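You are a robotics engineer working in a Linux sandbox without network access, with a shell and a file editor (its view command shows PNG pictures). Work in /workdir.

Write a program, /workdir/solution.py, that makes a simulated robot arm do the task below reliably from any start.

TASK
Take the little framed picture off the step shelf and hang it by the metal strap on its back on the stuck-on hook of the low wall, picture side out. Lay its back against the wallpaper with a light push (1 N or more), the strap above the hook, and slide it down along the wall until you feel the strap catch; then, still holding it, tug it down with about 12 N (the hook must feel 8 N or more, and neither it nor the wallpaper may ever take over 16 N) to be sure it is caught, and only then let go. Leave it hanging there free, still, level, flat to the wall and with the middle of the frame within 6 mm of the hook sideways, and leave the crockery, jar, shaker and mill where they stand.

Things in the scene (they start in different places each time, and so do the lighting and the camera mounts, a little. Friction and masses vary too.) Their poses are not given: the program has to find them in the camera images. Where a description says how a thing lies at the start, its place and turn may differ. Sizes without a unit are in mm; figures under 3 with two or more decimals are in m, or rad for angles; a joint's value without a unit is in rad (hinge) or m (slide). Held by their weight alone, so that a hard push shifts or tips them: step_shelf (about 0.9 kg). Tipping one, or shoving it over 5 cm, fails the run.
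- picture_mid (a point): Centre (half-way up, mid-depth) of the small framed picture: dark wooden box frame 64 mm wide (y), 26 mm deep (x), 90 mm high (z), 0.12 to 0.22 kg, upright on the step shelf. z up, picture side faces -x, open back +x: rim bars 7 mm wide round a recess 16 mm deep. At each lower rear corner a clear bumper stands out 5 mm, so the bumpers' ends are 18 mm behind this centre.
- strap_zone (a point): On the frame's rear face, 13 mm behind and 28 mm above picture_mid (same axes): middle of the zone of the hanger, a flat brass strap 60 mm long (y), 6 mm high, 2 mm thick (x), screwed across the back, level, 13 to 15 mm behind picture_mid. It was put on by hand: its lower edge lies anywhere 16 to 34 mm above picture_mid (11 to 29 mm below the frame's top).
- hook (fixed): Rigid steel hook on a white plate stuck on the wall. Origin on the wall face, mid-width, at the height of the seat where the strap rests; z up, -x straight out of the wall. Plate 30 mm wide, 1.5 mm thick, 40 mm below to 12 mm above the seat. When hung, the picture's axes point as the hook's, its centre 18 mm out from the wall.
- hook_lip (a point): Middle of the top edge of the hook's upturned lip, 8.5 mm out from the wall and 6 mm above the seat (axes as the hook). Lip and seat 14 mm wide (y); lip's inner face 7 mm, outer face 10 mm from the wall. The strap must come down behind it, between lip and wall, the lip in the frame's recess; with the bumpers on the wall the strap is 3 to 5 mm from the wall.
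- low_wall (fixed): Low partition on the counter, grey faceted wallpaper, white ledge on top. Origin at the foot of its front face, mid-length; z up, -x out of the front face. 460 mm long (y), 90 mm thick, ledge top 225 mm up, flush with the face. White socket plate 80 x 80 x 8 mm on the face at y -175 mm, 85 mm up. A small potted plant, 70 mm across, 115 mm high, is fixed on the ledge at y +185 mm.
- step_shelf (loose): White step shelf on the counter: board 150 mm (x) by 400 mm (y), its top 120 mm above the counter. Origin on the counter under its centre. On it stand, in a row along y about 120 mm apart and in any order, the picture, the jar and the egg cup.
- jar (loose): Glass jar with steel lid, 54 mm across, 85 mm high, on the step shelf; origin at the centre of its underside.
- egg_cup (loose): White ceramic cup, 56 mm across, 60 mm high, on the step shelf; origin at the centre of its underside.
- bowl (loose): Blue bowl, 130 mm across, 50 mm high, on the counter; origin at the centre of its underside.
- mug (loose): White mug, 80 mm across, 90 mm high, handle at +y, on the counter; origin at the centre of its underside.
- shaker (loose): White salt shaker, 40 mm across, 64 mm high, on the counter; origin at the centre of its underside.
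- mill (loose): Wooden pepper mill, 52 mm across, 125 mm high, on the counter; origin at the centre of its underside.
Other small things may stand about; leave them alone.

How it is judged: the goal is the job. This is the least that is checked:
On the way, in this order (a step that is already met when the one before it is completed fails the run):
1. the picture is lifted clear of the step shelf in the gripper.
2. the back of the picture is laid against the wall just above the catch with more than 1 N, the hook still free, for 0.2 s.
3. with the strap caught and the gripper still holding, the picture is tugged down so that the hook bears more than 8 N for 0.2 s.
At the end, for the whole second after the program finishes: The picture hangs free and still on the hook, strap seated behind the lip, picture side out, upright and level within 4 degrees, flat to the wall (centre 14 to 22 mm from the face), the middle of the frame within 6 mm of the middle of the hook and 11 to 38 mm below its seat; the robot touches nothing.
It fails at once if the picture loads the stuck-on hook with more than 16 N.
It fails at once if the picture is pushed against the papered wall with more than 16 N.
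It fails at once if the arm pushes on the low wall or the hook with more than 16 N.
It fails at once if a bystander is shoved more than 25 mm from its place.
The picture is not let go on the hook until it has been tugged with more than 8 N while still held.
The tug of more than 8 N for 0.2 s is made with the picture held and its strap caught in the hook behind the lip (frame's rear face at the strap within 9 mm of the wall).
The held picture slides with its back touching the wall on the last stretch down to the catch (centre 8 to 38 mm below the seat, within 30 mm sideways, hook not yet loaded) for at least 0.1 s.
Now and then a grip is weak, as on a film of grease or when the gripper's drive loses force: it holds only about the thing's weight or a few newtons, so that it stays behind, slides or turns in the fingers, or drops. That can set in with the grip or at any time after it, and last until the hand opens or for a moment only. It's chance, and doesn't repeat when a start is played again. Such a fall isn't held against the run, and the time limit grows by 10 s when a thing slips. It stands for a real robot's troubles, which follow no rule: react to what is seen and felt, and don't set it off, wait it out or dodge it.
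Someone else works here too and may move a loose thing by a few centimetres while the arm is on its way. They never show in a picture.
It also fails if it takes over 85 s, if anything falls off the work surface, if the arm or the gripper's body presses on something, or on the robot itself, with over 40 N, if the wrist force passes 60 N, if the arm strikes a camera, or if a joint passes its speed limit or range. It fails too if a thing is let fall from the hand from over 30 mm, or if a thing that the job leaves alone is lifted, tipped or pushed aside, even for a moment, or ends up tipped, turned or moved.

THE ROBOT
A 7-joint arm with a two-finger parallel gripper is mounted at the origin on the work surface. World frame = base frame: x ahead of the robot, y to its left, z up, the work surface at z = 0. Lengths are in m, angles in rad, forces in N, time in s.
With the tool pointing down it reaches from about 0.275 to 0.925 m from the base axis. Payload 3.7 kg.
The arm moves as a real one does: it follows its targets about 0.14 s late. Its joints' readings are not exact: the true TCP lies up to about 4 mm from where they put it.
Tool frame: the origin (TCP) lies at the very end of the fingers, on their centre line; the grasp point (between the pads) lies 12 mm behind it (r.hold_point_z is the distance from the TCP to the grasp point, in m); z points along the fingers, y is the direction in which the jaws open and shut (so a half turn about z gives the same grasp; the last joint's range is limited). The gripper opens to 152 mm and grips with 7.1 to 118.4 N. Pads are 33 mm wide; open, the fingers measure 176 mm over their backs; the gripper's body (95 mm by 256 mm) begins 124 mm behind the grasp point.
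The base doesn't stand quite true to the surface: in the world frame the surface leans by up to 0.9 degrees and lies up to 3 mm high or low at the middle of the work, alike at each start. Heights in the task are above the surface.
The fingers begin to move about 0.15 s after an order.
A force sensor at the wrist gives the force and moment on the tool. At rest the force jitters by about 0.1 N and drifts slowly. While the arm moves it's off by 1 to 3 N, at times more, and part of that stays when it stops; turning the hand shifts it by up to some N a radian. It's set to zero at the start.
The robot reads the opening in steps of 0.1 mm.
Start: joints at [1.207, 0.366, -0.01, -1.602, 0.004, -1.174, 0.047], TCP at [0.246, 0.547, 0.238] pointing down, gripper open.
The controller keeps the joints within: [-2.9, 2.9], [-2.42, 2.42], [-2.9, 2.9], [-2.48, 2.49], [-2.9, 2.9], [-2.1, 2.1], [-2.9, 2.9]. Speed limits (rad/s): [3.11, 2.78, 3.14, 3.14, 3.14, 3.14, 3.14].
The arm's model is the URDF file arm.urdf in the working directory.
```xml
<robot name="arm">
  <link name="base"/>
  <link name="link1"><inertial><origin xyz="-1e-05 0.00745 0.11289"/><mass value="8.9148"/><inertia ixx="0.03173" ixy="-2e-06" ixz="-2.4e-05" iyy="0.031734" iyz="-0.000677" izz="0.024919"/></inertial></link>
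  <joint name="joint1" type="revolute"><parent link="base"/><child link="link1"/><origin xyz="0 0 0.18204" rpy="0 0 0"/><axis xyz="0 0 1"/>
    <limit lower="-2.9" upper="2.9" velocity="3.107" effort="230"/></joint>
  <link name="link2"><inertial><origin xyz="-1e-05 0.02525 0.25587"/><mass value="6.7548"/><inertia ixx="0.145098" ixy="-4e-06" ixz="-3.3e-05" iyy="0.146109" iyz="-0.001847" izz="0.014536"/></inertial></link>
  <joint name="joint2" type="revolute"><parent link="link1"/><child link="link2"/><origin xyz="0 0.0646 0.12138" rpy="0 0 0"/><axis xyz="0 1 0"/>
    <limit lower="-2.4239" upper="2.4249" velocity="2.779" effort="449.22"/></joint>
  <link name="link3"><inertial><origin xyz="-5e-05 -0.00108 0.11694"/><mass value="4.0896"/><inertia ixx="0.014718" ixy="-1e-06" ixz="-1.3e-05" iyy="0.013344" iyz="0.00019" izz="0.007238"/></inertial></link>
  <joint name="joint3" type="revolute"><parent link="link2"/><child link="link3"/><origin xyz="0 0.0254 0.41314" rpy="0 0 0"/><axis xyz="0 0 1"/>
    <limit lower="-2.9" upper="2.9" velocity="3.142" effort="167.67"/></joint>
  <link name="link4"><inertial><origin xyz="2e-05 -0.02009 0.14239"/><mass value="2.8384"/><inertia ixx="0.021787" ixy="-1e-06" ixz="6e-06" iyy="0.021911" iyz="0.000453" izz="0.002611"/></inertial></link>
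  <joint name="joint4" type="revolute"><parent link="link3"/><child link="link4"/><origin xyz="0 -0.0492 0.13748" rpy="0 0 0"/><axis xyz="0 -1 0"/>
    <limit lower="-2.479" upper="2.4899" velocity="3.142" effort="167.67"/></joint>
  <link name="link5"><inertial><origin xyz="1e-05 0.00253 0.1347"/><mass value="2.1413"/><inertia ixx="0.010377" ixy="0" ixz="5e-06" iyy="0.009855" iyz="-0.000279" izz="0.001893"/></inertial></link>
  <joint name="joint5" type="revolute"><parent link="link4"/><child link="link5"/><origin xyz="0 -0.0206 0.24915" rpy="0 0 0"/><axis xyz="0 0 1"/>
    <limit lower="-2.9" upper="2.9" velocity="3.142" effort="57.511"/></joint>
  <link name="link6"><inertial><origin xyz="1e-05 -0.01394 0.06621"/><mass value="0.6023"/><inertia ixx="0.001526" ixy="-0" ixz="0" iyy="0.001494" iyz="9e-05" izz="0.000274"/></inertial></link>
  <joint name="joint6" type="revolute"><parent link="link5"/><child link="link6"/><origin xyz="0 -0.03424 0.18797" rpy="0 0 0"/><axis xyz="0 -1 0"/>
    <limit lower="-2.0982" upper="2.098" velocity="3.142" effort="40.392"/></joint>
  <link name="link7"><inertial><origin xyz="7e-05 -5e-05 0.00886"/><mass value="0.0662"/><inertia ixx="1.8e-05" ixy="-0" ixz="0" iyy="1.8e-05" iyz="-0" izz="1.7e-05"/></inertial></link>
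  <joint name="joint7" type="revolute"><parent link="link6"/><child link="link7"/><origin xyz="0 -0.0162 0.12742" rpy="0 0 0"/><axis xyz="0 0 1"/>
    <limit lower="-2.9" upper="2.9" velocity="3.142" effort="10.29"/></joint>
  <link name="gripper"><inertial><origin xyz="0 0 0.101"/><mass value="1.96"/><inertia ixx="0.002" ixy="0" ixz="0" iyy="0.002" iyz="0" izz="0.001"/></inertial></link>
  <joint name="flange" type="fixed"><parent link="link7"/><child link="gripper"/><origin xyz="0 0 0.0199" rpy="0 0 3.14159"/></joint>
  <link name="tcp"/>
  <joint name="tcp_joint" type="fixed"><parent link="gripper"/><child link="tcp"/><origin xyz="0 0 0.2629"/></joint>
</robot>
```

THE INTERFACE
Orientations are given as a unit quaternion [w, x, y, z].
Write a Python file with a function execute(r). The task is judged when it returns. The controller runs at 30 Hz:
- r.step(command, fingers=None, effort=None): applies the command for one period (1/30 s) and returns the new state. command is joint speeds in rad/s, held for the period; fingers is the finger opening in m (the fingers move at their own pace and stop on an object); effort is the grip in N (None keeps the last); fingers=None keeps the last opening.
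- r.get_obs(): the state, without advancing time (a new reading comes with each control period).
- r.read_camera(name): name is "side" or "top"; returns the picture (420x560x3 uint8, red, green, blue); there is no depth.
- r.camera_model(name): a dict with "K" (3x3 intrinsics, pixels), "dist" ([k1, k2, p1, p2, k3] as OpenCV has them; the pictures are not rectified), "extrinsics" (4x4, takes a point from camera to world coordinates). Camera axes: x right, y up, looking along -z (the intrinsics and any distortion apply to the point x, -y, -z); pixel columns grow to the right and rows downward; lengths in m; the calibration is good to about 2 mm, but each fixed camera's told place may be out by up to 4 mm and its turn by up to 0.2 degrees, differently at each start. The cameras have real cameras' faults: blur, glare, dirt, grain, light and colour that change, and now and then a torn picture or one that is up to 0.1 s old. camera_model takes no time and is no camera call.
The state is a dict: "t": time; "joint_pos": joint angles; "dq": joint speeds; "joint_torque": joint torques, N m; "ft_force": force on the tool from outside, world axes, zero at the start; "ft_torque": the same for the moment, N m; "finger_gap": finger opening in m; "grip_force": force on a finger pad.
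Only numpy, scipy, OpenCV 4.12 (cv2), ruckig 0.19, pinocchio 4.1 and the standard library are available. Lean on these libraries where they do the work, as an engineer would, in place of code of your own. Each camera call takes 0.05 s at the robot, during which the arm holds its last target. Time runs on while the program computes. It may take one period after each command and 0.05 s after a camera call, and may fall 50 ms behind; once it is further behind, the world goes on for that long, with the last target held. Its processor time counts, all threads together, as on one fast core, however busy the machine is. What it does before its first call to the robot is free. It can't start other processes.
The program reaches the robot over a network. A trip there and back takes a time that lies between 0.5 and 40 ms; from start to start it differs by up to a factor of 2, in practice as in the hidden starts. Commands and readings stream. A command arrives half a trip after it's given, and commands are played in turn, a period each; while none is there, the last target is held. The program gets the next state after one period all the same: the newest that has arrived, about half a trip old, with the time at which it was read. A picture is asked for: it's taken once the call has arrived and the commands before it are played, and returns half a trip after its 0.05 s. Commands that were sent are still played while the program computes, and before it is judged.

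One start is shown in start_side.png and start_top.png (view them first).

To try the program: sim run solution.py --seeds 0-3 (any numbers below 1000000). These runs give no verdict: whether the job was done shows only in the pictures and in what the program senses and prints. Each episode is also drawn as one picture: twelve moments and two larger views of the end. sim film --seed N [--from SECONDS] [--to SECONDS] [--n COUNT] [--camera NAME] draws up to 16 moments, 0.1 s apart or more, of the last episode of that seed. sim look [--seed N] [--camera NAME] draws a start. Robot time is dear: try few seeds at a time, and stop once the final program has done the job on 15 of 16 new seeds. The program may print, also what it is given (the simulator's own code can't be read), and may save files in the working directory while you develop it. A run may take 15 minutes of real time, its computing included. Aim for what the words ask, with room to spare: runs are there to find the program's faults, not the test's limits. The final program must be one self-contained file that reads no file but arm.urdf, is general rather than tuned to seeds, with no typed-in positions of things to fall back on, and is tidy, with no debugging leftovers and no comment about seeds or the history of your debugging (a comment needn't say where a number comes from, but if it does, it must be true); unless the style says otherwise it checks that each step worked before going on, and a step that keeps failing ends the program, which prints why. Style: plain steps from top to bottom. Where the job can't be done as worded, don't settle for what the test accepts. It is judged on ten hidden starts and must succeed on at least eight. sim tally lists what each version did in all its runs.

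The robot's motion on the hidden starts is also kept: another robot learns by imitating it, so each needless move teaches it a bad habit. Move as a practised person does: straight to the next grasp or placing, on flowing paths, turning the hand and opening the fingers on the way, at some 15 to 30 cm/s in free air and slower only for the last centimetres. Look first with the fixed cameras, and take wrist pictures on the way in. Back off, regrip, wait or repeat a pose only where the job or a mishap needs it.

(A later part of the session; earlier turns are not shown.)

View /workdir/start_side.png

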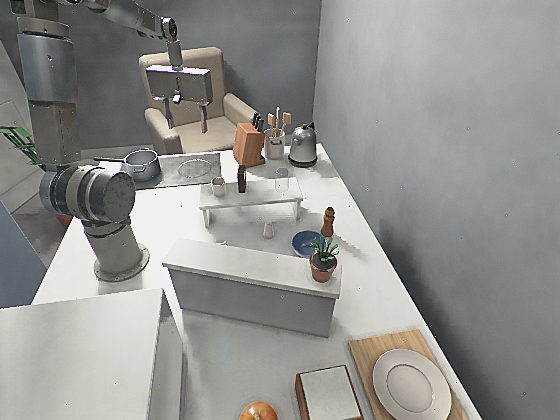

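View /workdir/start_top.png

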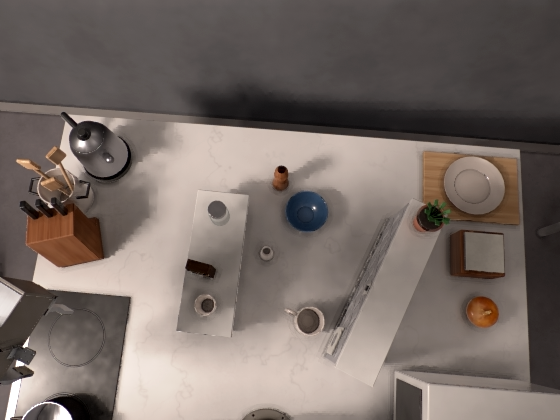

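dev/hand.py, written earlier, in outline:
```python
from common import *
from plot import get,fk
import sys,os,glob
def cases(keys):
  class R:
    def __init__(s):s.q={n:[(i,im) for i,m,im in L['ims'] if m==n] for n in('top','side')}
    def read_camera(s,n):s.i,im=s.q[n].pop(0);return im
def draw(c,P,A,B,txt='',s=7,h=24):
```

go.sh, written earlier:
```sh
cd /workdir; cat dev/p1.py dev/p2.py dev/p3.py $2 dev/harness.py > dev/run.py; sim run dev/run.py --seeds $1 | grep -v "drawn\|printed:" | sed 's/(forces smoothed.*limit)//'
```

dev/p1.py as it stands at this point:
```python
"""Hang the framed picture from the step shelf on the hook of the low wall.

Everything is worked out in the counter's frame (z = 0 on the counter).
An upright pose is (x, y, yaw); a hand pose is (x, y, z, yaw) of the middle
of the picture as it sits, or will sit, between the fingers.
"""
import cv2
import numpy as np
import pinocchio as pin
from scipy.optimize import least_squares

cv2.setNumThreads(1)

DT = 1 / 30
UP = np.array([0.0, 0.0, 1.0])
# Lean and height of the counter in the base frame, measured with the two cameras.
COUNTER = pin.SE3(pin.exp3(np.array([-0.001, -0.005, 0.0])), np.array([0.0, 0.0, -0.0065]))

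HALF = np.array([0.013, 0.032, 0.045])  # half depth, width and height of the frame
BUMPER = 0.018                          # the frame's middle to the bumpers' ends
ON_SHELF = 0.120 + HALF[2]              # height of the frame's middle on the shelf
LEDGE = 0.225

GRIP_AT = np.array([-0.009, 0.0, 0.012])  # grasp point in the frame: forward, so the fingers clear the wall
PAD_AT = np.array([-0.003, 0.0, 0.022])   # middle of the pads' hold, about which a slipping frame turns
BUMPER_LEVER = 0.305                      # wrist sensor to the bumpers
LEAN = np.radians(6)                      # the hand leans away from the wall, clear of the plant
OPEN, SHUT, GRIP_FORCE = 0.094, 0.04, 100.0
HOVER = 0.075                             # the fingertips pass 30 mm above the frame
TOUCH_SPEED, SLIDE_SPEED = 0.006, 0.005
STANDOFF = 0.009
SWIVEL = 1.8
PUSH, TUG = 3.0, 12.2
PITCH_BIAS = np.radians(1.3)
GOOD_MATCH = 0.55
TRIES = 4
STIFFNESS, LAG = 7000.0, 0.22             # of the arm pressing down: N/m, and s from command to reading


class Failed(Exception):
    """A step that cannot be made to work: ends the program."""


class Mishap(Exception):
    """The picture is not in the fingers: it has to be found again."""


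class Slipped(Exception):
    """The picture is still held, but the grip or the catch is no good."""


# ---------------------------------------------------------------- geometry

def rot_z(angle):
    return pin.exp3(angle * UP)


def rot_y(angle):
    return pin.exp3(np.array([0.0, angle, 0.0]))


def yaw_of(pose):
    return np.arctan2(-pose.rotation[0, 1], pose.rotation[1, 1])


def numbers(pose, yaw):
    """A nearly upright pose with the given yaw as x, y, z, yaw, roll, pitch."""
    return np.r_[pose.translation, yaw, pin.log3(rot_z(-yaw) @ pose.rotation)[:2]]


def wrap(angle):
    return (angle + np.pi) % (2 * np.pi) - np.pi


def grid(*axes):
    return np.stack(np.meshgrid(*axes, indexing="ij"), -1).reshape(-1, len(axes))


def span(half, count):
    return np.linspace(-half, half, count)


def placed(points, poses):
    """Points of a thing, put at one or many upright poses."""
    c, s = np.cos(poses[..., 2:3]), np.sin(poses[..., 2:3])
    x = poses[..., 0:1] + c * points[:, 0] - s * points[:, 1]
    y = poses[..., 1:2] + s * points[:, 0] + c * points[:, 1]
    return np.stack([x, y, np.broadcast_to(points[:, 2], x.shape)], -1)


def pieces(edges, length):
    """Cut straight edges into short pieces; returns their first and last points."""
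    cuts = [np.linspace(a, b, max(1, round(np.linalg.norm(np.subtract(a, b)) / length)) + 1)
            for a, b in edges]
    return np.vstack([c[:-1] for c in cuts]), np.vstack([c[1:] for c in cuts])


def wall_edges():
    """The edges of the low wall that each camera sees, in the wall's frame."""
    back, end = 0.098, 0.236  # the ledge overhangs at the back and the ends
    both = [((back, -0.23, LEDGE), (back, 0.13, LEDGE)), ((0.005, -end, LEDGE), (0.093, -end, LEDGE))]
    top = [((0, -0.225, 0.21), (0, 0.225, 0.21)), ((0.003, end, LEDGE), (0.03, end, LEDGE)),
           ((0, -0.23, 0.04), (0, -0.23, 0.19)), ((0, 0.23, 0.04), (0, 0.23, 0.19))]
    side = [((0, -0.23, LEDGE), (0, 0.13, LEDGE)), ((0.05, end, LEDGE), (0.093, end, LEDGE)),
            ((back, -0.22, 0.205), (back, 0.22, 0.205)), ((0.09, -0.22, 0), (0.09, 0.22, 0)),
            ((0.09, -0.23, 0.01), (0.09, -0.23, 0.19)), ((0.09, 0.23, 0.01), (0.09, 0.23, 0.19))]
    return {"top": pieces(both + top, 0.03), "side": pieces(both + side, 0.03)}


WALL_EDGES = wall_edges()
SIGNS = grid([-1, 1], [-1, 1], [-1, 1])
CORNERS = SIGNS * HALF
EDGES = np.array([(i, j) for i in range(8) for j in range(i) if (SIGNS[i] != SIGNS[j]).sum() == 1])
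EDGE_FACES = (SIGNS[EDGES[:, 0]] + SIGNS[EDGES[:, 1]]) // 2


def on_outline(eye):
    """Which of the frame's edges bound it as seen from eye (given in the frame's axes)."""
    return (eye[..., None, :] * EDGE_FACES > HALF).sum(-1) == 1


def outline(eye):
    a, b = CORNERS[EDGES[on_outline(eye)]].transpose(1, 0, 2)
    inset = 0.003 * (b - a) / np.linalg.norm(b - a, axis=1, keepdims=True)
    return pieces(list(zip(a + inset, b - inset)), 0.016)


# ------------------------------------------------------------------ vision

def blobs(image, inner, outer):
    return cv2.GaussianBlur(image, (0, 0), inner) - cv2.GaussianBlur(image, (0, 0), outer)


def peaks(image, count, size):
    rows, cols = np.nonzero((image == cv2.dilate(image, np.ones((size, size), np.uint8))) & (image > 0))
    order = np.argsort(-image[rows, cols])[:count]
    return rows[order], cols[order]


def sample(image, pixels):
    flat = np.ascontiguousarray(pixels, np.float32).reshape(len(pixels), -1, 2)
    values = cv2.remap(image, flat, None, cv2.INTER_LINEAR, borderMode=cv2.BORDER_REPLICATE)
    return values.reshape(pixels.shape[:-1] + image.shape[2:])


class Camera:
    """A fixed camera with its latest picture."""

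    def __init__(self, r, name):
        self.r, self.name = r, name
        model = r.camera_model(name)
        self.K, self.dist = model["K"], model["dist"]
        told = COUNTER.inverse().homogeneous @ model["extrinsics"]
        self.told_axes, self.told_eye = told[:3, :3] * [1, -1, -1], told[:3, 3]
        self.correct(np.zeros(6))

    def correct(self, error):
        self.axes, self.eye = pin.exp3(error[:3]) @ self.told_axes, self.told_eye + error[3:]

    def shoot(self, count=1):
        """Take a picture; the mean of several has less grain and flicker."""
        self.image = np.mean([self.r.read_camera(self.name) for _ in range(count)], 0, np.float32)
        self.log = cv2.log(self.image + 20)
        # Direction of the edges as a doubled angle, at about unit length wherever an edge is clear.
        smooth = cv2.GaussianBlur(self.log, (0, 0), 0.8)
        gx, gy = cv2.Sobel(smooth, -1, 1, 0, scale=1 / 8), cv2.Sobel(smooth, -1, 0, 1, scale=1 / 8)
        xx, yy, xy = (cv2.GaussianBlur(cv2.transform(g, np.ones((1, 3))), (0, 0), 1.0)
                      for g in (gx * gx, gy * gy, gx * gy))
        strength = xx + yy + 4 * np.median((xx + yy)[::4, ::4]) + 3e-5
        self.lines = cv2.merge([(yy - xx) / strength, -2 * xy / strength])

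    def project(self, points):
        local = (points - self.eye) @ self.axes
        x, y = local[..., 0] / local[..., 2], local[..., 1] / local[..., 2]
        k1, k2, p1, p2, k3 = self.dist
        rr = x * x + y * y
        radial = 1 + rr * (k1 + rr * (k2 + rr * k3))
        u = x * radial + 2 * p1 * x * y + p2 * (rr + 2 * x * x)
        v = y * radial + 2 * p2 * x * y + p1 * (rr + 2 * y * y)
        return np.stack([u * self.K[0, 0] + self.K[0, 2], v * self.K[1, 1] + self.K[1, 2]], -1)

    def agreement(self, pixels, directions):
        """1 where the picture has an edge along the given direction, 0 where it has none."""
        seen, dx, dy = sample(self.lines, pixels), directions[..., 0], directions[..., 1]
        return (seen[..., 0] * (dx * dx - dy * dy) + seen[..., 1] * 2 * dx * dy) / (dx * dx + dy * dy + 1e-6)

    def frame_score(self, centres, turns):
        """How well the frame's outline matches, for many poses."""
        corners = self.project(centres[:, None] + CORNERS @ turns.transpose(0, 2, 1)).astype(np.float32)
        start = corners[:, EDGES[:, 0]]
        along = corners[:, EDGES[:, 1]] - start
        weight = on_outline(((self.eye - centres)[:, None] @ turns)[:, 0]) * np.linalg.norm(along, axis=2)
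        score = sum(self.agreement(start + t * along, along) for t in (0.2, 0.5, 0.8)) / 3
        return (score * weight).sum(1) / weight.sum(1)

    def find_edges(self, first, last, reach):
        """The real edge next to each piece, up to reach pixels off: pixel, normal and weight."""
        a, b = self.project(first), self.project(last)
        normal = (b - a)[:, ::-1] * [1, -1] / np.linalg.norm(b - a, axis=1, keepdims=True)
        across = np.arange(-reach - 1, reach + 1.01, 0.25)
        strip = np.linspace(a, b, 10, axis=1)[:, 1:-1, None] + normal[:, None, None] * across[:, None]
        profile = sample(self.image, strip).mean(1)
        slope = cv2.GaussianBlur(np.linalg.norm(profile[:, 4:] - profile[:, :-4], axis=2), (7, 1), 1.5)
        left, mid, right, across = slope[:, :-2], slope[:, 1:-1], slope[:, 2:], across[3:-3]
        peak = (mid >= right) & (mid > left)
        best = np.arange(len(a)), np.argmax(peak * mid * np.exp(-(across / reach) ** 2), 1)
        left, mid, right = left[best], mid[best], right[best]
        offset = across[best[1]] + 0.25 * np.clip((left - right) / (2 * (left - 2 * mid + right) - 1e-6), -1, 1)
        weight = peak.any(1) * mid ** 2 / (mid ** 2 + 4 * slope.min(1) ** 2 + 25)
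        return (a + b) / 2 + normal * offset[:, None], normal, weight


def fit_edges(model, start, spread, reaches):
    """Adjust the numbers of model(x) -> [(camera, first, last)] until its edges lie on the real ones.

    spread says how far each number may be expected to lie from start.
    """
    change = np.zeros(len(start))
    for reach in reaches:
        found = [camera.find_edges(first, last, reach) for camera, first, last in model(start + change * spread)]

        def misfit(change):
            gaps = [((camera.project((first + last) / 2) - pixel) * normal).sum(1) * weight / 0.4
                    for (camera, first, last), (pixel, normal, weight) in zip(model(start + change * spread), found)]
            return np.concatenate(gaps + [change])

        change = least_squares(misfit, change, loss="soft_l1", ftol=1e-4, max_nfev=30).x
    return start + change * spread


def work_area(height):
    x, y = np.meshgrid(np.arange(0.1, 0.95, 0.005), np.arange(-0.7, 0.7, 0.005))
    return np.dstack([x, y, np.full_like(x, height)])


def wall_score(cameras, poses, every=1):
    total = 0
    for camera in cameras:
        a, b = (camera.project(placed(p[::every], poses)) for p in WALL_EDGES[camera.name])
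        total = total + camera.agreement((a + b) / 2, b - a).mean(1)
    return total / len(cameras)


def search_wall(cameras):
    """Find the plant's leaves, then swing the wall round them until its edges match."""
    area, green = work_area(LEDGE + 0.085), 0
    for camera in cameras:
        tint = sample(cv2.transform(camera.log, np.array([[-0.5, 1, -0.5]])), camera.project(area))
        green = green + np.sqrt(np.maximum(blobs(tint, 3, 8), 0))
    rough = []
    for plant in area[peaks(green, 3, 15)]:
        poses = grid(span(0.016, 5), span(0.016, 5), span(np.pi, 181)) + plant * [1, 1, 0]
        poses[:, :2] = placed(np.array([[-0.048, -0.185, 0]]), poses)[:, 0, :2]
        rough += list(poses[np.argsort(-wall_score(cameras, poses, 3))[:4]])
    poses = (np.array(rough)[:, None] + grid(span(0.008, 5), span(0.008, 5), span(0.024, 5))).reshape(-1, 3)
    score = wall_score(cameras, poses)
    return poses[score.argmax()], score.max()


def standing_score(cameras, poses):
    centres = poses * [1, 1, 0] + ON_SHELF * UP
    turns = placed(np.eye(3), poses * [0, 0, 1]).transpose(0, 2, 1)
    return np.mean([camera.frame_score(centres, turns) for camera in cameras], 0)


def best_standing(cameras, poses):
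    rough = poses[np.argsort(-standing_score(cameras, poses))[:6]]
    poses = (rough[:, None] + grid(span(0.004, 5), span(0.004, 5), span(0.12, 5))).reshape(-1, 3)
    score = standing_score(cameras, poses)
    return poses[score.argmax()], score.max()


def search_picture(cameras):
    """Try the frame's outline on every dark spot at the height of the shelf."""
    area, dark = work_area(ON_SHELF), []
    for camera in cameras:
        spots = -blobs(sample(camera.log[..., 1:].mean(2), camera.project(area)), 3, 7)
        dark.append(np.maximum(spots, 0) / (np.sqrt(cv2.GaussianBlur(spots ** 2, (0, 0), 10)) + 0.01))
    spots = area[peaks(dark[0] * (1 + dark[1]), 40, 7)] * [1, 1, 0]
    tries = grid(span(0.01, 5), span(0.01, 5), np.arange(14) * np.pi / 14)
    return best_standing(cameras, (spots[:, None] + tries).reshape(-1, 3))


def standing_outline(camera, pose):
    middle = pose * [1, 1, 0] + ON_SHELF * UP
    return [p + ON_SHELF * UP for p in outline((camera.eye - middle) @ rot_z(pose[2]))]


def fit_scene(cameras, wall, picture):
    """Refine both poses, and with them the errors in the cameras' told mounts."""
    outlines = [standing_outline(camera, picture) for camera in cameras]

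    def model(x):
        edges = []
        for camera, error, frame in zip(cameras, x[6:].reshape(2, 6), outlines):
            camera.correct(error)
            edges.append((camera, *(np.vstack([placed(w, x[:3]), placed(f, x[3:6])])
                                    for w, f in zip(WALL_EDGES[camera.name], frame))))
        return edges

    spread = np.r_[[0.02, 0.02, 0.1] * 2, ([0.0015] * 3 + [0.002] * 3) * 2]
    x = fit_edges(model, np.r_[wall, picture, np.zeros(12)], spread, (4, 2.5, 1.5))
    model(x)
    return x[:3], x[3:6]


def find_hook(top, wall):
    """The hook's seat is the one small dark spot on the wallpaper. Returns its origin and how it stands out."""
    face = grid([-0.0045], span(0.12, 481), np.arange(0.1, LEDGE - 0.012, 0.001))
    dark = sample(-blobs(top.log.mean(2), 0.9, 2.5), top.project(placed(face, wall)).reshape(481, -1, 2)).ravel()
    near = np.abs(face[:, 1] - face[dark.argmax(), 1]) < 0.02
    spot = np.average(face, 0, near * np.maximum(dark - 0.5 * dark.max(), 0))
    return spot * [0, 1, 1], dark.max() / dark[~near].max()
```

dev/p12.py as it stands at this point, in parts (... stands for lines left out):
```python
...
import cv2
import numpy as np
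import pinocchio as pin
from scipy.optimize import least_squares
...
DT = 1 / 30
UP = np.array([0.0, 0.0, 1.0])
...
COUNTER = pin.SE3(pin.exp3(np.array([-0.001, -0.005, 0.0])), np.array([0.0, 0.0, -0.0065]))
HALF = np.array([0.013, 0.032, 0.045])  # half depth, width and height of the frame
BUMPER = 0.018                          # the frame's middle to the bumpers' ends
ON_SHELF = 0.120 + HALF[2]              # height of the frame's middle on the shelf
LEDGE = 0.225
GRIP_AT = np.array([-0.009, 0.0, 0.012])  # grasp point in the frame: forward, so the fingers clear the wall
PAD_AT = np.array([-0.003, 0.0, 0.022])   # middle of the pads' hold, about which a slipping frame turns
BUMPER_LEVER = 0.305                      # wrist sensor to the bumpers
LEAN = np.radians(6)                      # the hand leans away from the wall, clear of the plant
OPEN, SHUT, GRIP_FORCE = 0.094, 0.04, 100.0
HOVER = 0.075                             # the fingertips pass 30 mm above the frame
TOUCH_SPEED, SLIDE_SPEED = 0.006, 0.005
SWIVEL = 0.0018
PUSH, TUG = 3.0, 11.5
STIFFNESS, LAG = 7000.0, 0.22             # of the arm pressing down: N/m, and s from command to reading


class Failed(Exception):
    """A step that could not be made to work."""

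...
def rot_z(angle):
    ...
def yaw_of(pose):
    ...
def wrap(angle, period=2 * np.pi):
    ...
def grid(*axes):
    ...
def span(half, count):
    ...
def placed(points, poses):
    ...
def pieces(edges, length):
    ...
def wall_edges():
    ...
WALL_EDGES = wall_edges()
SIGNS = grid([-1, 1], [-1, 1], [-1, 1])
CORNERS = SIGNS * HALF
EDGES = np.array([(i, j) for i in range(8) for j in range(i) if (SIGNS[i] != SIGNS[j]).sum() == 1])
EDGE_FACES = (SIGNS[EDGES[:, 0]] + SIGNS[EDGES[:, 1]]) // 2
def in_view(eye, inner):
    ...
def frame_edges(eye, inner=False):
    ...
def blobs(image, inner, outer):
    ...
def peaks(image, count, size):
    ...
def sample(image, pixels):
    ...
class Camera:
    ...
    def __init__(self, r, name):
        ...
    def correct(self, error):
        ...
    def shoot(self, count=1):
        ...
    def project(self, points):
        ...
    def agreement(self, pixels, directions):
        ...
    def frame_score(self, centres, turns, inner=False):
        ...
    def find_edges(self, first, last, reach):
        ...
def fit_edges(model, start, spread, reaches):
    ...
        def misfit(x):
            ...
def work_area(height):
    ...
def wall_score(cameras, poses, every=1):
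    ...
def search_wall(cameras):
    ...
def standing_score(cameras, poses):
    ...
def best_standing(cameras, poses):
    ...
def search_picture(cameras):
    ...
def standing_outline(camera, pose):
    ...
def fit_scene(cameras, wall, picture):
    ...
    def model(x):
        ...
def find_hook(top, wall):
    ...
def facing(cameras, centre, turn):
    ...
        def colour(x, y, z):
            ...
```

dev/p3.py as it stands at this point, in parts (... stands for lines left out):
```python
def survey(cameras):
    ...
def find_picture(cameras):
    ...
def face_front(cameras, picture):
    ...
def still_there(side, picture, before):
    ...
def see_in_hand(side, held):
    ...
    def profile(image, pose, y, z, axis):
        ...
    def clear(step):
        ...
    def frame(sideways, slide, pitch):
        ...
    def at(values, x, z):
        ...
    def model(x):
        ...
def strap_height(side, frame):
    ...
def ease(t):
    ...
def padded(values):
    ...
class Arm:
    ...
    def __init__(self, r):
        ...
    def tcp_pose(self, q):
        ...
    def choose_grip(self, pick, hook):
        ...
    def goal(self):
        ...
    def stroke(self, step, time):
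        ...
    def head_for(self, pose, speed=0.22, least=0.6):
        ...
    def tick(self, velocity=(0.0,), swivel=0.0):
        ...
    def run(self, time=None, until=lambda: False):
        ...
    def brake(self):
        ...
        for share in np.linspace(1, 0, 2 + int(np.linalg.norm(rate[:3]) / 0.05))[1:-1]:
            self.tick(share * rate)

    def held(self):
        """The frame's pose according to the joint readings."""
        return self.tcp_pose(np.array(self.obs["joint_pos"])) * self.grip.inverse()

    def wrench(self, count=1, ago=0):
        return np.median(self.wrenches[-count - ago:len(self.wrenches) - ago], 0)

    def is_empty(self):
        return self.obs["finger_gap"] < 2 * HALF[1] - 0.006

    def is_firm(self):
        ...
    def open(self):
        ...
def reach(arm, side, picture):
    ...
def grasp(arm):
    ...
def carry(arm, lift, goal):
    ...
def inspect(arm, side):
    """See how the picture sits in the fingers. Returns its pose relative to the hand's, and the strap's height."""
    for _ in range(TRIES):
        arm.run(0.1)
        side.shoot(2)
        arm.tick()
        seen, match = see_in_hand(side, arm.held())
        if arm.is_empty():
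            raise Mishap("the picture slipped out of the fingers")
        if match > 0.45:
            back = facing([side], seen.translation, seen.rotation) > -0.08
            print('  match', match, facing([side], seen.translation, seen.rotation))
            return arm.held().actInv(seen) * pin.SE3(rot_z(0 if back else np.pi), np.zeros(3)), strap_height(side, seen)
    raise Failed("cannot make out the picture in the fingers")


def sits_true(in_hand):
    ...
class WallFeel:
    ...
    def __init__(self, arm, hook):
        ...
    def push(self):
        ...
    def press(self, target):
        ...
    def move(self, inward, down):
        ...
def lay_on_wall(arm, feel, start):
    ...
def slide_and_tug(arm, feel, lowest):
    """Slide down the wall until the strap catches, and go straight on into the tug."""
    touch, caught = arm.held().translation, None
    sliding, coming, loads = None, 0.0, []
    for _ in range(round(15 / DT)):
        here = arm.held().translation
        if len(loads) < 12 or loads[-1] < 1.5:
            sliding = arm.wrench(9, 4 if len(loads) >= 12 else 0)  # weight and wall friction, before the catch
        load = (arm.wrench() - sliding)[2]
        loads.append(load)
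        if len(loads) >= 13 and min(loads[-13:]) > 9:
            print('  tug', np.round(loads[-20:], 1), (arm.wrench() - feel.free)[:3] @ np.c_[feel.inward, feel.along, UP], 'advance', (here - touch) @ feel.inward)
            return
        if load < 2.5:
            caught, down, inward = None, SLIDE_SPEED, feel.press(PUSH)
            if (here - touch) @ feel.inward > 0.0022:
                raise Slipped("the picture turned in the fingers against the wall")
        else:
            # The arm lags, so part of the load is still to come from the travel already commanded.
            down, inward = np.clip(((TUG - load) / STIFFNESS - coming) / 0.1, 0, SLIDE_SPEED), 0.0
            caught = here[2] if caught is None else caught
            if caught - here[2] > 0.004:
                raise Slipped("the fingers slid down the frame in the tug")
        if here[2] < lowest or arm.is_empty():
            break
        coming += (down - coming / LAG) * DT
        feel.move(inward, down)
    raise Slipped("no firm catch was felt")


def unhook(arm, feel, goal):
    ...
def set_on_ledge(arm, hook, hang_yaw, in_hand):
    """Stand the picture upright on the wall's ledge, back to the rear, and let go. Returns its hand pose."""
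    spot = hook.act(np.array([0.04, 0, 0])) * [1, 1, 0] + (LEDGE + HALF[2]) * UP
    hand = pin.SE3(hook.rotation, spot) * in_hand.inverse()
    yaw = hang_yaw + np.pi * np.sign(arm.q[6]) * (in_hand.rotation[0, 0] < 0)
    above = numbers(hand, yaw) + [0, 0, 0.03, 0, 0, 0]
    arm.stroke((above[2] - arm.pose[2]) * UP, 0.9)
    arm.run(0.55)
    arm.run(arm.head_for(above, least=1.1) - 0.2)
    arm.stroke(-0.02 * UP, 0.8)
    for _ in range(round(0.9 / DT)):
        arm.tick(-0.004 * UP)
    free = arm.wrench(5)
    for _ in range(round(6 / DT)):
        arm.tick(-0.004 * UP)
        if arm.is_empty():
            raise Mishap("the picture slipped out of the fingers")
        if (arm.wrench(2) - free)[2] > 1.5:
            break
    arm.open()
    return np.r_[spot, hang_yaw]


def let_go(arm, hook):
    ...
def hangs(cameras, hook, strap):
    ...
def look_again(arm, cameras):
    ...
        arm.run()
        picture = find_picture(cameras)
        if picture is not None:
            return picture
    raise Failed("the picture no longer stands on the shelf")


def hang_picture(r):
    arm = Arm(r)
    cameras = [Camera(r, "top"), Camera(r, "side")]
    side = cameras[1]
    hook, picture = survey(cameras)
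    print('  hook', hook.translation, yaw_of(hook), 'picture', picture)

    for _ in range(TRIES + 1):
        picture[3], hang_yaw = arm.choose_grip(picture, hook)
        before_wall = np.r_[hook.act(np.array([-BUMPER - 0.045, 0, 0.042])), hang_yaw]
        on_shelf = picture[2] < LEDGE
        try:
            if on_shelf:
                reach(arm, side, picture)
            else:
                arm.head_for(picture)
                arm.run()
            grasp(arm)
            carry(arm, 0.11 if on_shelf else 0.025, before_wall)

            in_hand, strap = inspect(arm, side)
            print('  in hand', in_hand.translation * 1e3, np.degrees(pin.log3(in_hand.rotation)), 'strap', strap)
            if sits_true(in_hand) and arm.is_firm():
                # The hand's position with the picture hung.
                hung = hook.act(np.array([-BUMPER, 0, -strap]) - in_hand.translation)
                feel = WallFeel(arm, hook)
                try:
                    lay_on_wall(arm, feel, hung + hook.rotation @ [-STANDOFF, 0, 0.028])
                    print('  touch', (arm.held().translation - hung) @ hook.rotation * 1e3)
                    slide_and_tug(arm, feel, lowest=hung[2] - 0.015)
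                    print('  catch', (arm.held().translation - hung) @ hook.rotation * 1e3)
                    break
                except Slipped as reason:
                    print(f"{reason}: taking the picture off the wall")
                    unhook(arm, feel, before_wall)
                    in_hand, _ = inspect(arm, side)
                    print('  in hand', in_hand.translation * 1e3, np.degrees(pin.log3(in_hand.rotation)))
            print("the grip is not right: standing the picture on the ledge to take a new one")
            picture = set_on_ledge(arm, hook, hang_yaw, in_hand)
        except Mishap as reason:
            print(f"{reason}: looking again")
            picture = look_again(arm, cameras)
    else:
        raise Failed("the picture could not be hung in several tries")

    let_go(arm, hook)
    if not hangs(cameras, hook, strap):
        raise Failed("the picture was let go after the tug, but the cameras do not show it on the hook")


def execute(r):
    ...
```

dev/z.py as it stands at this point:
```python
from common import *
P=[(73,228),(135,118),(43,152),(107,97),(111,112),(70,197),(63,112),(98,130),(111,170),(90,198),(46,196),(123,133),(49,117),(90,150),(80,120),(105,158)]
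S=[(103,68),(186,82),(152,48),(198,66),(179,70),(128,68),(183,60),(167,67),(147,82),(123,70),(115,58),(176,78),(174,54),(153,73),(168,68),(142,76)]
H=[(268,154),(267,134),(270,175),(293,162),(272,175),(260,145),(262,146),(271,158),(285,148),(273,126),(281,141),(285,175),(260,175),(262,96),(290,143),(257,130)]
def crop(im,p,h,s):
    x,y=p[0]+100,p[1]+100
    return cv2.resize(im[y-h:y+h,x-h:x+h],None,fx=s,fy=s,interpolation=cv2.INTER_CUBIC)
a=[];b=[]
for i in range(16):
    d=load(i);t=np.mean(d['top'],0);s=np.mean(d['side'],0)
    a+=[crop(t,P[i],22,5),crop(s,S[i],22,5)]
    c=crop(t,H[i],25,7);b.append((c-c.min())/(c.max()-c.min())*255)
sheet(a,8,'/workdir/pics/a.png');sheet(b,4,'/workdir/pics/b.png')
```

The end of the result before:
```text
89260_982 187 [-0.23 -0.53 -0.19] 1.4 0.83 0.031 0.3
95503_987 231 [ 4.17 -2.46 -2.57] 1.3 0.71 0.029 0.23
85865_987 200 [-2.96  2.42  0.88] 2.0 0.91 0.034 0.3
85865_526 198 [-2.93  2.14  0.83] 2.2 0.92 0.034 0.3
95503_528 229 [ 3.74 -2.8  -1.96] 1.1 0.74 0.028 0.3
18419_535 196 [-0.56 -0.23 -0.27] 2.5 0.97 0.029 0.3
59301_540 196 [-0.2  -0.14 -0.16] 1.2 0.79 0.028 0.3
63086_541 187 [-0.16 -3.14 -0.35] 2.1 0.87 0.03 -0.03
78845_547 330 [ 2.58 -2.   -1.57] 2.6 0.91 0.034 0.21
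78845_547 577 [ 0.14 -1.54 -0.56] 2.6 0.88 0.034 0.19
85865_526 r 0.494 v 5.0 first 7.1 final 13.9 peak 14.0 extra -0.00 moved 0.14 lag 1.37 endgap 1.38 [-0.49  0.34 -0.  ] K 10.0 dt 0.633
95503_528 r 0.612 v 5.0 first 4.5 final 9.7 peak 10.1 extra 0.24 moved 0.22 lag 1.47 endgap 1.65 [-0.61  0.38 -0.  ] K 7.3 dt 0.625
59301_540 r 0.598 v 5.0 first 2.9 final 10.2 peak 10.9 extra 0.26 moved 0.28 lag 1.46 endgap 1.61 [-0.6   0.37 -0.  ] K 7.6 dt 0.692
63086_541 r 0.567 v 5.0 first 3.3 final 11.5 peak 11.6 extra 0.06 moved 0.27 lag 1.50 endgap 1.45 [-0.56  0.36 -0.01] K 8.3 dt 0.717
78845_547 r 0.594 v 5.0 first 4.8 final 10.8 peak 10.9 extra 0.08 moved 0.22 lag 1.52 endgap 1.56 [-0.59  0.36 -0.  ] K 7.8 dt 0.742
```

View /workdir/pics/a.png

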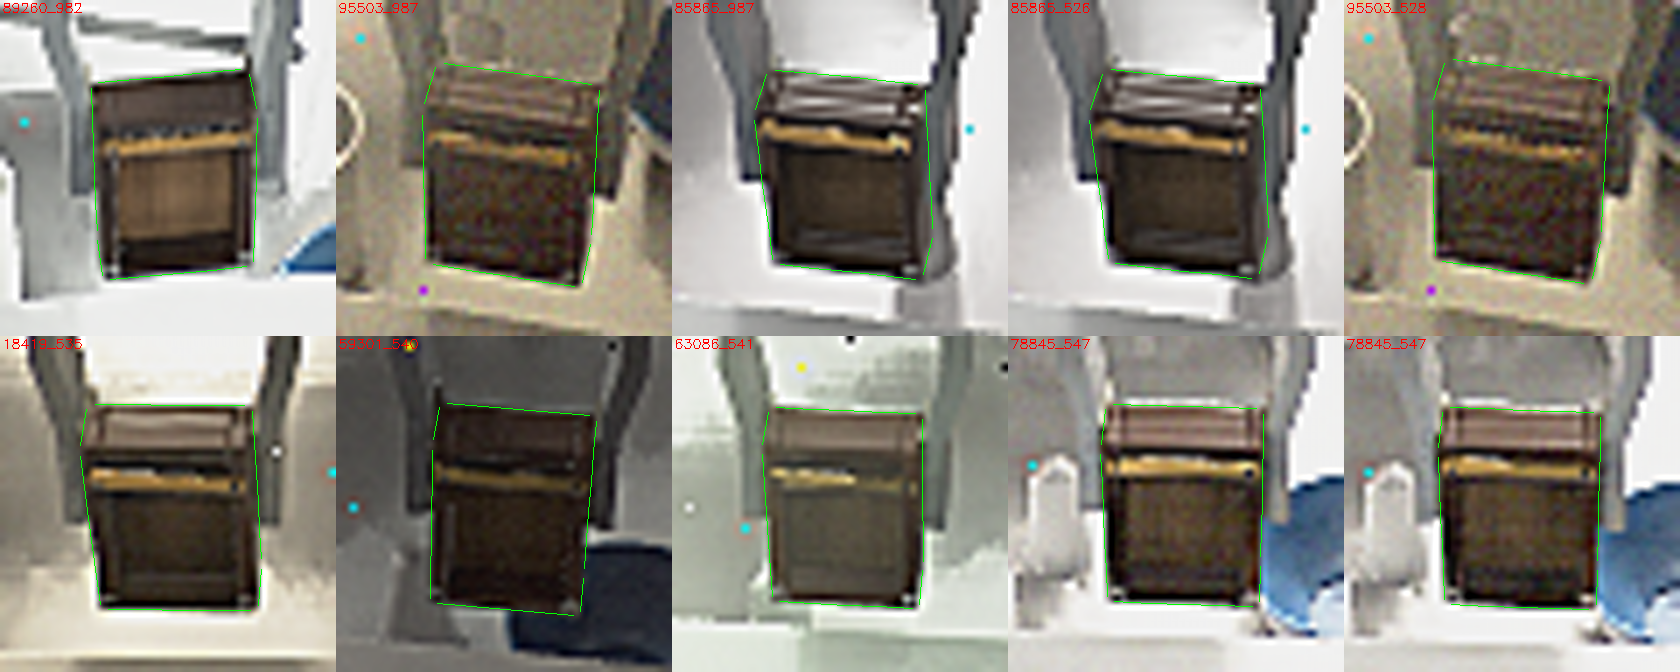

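```bash
cd /workdir/dev; python - <<'E'
s=open('p1.py').read()
s=s.replace("TOUCH_SPEED, SLIDE_SPEED = 0.006, 0.005\n","TOUCH_SPEED = 0.006\n").replace("PUSH, TUG = 3.0, 12.2","PUSH, TUG = 3.0, 11.5").replace("np.radians(1.3)","np.radians(1.9)")
s=s.replace("STIFFNESS, LAG = 7000.0, 0.22             # of the arm pressing down: N/m, and s from command to reading\n","SERVO = {1: 4900.0, 3: 2300.0}\nLAG = 0.275\n")
open('p1.py','w').write(s)
s=open('p3.py').read()
s=s.replace('''    def wrench(self''','''    def stiffness(self):
        """Of the hand pressing down, in N/m."""
        levers = pin.computeFrameJacobian(self.model, self.data, self.q, self.tcp, pin.LOCAL_WORLD_ALIGNED)[2]
        return 1 / sum(levers[joint] ** 2 / spring for joint, spring in SERVO.items())

    def wrench(self''')
s=s.replace('''* SWIVEL
''','''* SWIVEL
        # The speed from which the arm, stopped at the catch, runs on by just enough to give the tug.
        self.stiffness = arm.stiffness()
        self.speed = min(TUG / (self.stiffness * LAG), 0.007)
''').replace('SLIDE_SPEED','feel.speed').replace('/ STIFFNESS','/ feel.stiffness')
s=s.replace('''def hang_picture(r):''','''def look_on_ledge(arm, side, picture):
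    """Open, rise above the place on the ledge and see that the picture still stands there."""
    arm.open()
    arm.stroke(max(picture[2] + HOVER - arm.pose[2], 0) * UP, 0.7)
    arm.run(0.5)
    arm.head_for(picture + [0, 0, HOVER, 0])
    arm.run()
    side.shoot(2)
    spots = picture[:3] + grid(span(0.012, 13), span(0.012, 13), [0])
    score = side.frame_score(spots, np.broadcast_to(rot_z(picture[3]), (len(spots), 3, 3)))
    print('  ledge', score.max(), spots[score.argmax()] - picture[:3])
    if score.max() < GOOD_MATCH:
        raise Failed("the picture no longer stands on the ledge")
    return np.r_[spots[score.argmax()], picture[3]]


def hang_picture(r):''')
s=s.replace("picture = look_again(arm, cameras)\n","picture = look_again(arm, cameras) if on_shelf else look_on_ledge(arm, side, picture)\n")
s=s.replace('''                arm.head_for(picture)
''','''                arm.head_for(picture, speed=0.08)
''')
s=s.replace('''    hand = pin.SE3(hook.rotation, spot) * in_hand.inverse()
''','''    # The frame rights itself from a small tilt, so only the rest of the tilt is taken out.
    sense = np.sign(in_hand.rotation[0, 0])
    pitch = sense * np.arctan2(in_hand.rotation[0, 2], in_hand.rotation[2, 2])
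    hand = pin.SE3(hook.rotation @ rot_y(np.clip(pitch, -0.07, 0.07)), spot) * in_hand.inverse()
''').replace("* (in_hand.rotation[0, 0] < 0)","* (sense < 0)")
s=s.replace('''            back = facing([side], seen.translation, seen.rotation) > -0.08
            print('  match', match, facing([side], seen.translation, seen.rotation))
            return arm.held().actInv(seen) * pin.SE3(rot_z(0 if back else np.pi), np.zeros(3)), strap_height(side, seen)
''','''            in_hand = arm.held().actInv(seen)
            print('  match', match, facing([side], seen.translation, seen.rotation))
            if facing([side], seen.translation, seen.rotation) < -0.12:
                in_hand.rotation = in_hand.rotation @ rot_z(np.pi)
            return in_hand, strap_height(side, seen)
''')
open('p3.py','w').write(s)
E
cat > lat.py <<'E'
from hand import *
ims=[];last={}
for k,i,c,T,hook,C,L in cases(keys()):last[k]=(i,T.actInv(see_in_hand(c,T)[0]),strap_height(c,see_in_hand(c,T)[0]),hook,C,L,T,c.image.copy())
for k,(i,rel,strap,hook,C,L,T,_) in last.items():
  m=[j for j,n in L['marks'] if n=='let_go']
  if not m:continue
  t0=fk(L['log'][i]['joint_pos']).translation;t1=fk(L['log'][m[-1]-1]['joint_pos']).translation
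  P=hook.actInv((T*rel).translation+COUNTER.rotation.T@(t1-t0));top,side=C
  for c in C:
    c.r.q[c.name]=[[(j,im) for j,n,im in L['ims'] if n==c.name][-1]];c.shoot()
  # hook slid along its ray to the felt seat height
  dz=P[2]+strap;e=hook.actInv(top.eye);hy=dz*e[1]/e[2]
  E=[pieces([((-.01,s*.032,.045),(.01,s*.032,.045)) for s in(1,)]+[((-.013,-.032,.04),(-.013,-.032,-.04))][:0]+[((-.01,-.032,-.045),(.01,-.032,-.045))],.007),pieces([((-.013,-.028,.045),(-.013,.028,.045))],.016)]
  Q=lambda x:hook*pin.SE3(np.eye(3),np.array([-.018,x[0],x[1]]))
  mdl=lambda x,cs:[(c,*[X@Q(x).rotation.T+Q(x).translation for X in o]) for c,o in zip(C,E) if c in cs]
  x=fit_edges(lambda x:mdl(x,[side]),np.array([0,P[2]]),np.array([.01,.01]),(3,1.5))
  y=fit_edges(lambda y:mdl([y[0],P[2]],[top]),np.zeros(1),np.array([.01]),(3,1.5))
  print(k,'sideways %.1f mm  (commanded %.1f, ray corr %.1f)   height change after release %.1f'%((y[0]-hy)*1e3,P[1]*1e3,hy*1e3,(x[1]-P[2])*1e3))
  ims+=[draw(top,Q([y[0],P[2]]),*E[0],k,s=5),draw(side,Q([y[0],P[2]]),*E[1],s=5)]
sheet(ims[-32:],8,'/workdir/pics/a.png')
E
bash go.sh 8-15; python lat.py
```

View /workdir/pics/a.png

```text
seed 8: ran (18.01 s, 0.18 s of it while the program computed)
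  peaks : {'wrist_N': 10.92, 'joint_speed': 0.6}
      hook [ 0.51  -0.3    0.195] -1.751588163407599 picture [0.494 0.166 0.165 1.956]
      match 0.796783409952562 0.22305736988782882
      in hand [ 4.581 -1.791 -2.146] [-0.     0.139  0.   ] strap 0.023000000000000007
      touch [-0.804  0.524 21.073]
      tug [-0.   0.1  0.  -0.   3.7  7.   8.1  9.5 10.1 10.6 10.9 10.9 10.7 11.  11.  11.  11.  10.8 10.9 10.9] [-5.541 -1.429 11.363] advance 0.0002611172875597198
      catch [-0.543  0.602 -1.092]
      hangs [np.float32(0.8574159), np.float32(0.35891134)]
    the picture hangs on the hook
    log 99136_785
seed 9: ran (15.48 s, 0.24 s of it while the program computed)
  peaks : {'wrist_N': 14.35, 'joint_speed': 0.38}
      hook [ 0.586 -0.27   0.197] -1.7528901305713829 picture [0.419 0.238 0.165 4.85 ]
      match 0.8417821620207291 0.16878248676657676
      in hand [ 0.454 -0.177 -0.809] [ 0.     2.983 -0.   ] strap 0.034000000000000016
      touch [ 2.29   0.53  16.735]
      tug [-0.1 -0.1 -0.3 -0.4 -0.5  6.3  8.  10.  11.7 12.5 13.1 13.7 13.8 13.8 13.9 13.7 13.9 14.  13.9 14. ] [-5.564 -3.17  15.211] advance 0.00020151192629217952
      catch [2.491 0.506 2.379]
      hangs [np.float32(0.74647784), np.float32(0.21378331)]
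    the picture hangs on the hook
    log 69684_783
seed 10: ran (16.47 s, 0.23 s of it while the program computed)
  peaks : {'wrist_N': 11.59, 'joint_speed': 0.47}
      hook [ 0.531 -0.302  0.196] -1.9292083569704006 picture [0.384 0.33  0.165 1.477]
      match 0.6356719306504305 0.24186466373503207
      in hand [ 1.407 -2.449 -0.937] [0.    1.201 0.   ] strap 0.024000000000000007
      touch [ 1.583  0.568 18.154]
      tug [ 0.2  0.2  0.1  0.   5.6  6.9  8.7 10.1 11.1 11.2 11.4 11.7 11.7 11.7 11.8 11.8 11.8 11.8 11.8 11.7] [-3.952 -2.264 12.939] advance 3.732864809523205e-05
      catch [1.62  0.584 0.487]
      hangs [np.float32(0.83534056), np.float32(0.17801604)]
    the picture hangs on the hook
    log 44921_784
seed 11: ran (19.65 s, 0.27 s of it while the program computed)
  peaks : {'wrist_N': 12.88, 'joint_speed': 0.62}
      hook [ 0.437 -0.259  0.191] -1.9600178172607103 picture [0.569 0.159 0.165 1.777]
      match 0.7387223846277728 0.3
      in hand [ 2.939 -2.398 -1.724] [-0.     1.665  0.   ] strap 0.024000000000000007
      touch [-1.079  0.612 22.302]
      tug [-0.1 -0.3 -0.2  2.4  6.1  7.3  8.8 10.2 11.  11.4 11.6 11.8 11.9 11.8 11.9 11.9 11.8 11.8 11.8 11.9] [-5.556 -1.95  13.884] advance 0.00019587802357153678
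      catch [-0.883  0.645 -1.612]
      hangs [np.float32(0.70713526), np.float32(0.2588121)]
    the picture hangs on the hook
    log 58904_786
seed 12: ran (18.79 s, 0.16 s of it while the program computed)
  peaks : {'wrist_N': 11.9, 'joint_speed': 0.26}
      hook [ 0.449 -0.218  0.2  ] -1.9199732483908272 picture [0.647 0.341 0.165 4.577]
      match 0.8716036723530237 0.3
      in hand [-0.383 -3.009 -0.158] [0.   1.53 0.  ] strap 0.030000000000000016
      touch [-0.176  0.606 21.612]
      tug [-0.3 -0.3 -0.4 -0.2  1.   6.   7.6  9.  10.2 10.7 11.2 11.4 11.6 11.5 11.4 11.5 11.5 11.5 11.5 11.4] [-5.301 -2.252 12.444] advance 0.00022156336731333443
      catch [ 0.046  0.618 -3.794]
      hangs [np.float32(0.8192745), np.float32(0.28330302)]
    the picture hangs on the hook
    log 85644_797
seed 13: ran (15.26 s, 0.15 s of it while the program computed)
  peaks : {'wrist_N': 14.27, 'joint_speed': 0.3}
      hook [ 0.668 -0.237  0.194] -1.8978520046445977 picture [0.528 0.238 0.165 4.619]
      match 0.6410255695253552 0.3
      in hand [ 1.878 -1.691 -1.11 ] [-0.    2.05 -0.  ] strap 0.034000000000000016
      touch [ 1.27   0.465 16.   ]
      tug [-0.   0.1  0.  -0.  -0.   5.9  7.5  9.5 10.9 11.9 12.6 12.8 13.  13.1 13.1 13.1 13.3 13.1 13.1 13.1] [-6.075 -3.15  14.489] advance 0.0002264437976492967
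      catch [1.497 0.558 1.619]
      hangs [np.float32(0.8104466), np.float32(0.20140257)]
    the picture hangs on the hook
    log 21782_795
seed 14: ran (16.27 s, 0.19 s of it while the program computed)
  peaks : {'wrist_N': 14.16, 'joint_speed': 0.52}
      hook [ 0.51  -0.329  0.196] -1.7271762043763552 picture [0.594 0.255 0.165 2.92 ]
      match 0.8287263997255448 0.3
      in hand [-2.47  -3.46   0.645] [0.    2.174 0.   ] strap 0.019000000000000003
      touch [ 3.633  0.516 16.473]
      tug [ 0.1 -0.1  0.1 -0.2  2.5  6.5  7.7  9.6 11.  11.6 11.9 12.  12.2 12.  12.1 12.2 12.1 12.1 12.2 12.1] [-7.006 -2.479 14.175] advance 0.0001445436881659205
      catch [3.778 0.55  4.927]
      hangs [np.float32(0.30119914), np.float32(0.25561148)]
    stopped: the picture was let go after the tug, but the cameras do not show it on the hook
    WEAK [4.183 4.65 ] 8 16.96887418627739
    log 93534_798
seed 15: ran (45.25 s, 0.18 s of it while the program computed)
  peaks : {'wrist_N': 5.84, 'joint_speed': 0.46}
      hook [ 0.577 -0.202  0.194] -1.958162945431941 picture [0.491 0.206 0.165 5.349]
      match 0.559496884371561 0.040957513451576236
      in hand [ 0.639 -1.959 -0.086] [-0.    -0.791  0.   ] strap 0.029000000000000015
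    the grip is not right: standing the picture on the ledge to take a new one
      match 0.5512864235186663 0.08459599241614342
      in hand [-0.63  -2.467  0.484] [-0.    -1.187  0.   ] strap 0.029000000000000015
    the grip is not right: standing the picture on the ledge to take a new one
      match 0.5476384391491358 0.08220252320170403
      in hand [ 0.061 -2.417  0.084] [-0.    -0.533 -0.   ] strap 0.030000000000000016
    the grip is not right: standing the picture on the ledge to take a new one
      match 0.5417945506882613 0.08313124552369118
      in hand [ 0.119 -2.542  0.08 ] [ 0.    -0.621  0.   ] strap 0.030000000000000016
    the grip is not right: standing the picture on the ledge to take a new one
      match 0.5714267214952474 0.058548717945814135
      in hand [-1.594 -2.33   0.799] [ 0.    -0.922  0.   ] strap 0.030000000000000016
    the grip is not right: standing the picture on the ledge to take a new one
    stopped: the picture could not be hung in several tries
    WEAK [ 3.925 37.042] 103 22.45922863483429
    log 41895_823
8 run
85865_526 sideways -5.6 mm  (commanded -6.3, ray corr -0.4)   height change after release -2.9
95503_528 sideways 0.8 mm  (commanded 0.6, ray corr 0.3)   height change after release 1.9
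59301_540 sideways -1.2 mm  (commanded 0.8, ray corr 0.5)   height change after release -1.6
63086_541 sideways 1.2 mm  (commanded 0.6, ray corr -0.6)   height change after release -1.1
78845_547 sideways -1.5 mm  (commanded -0.9, ray corr 1.0)   height change after release 1.5
69684_783 sideways 2.1 mm  (commanded 0.5, ray corr -0.7)   height change after release -4.2
44921_784 sideways 1.1 mm  (commanded 0.6, ray corr -0.1)   height change after release 0.1
99136_785 sideways 0.8 mm  (commanded 0.6, ray corr 0.2)   height change after release 2.3
58904_786 sideways -0.4 mm  (commanded 0.6, ray corr 0.3)   height change after release -0.2
21782_795 sideways 2.2 mm  (commanded 0.6, ray corr -0.6)   height change after release -0.2
85644_797 sideways -0.8 mm  (commanded 0.6, ray corr 0.7)   height change after release 0.2
93534_798 sideways 0.8 mm  (commanded 0.5, ray corr -0.9)   height change after release -3.0
```

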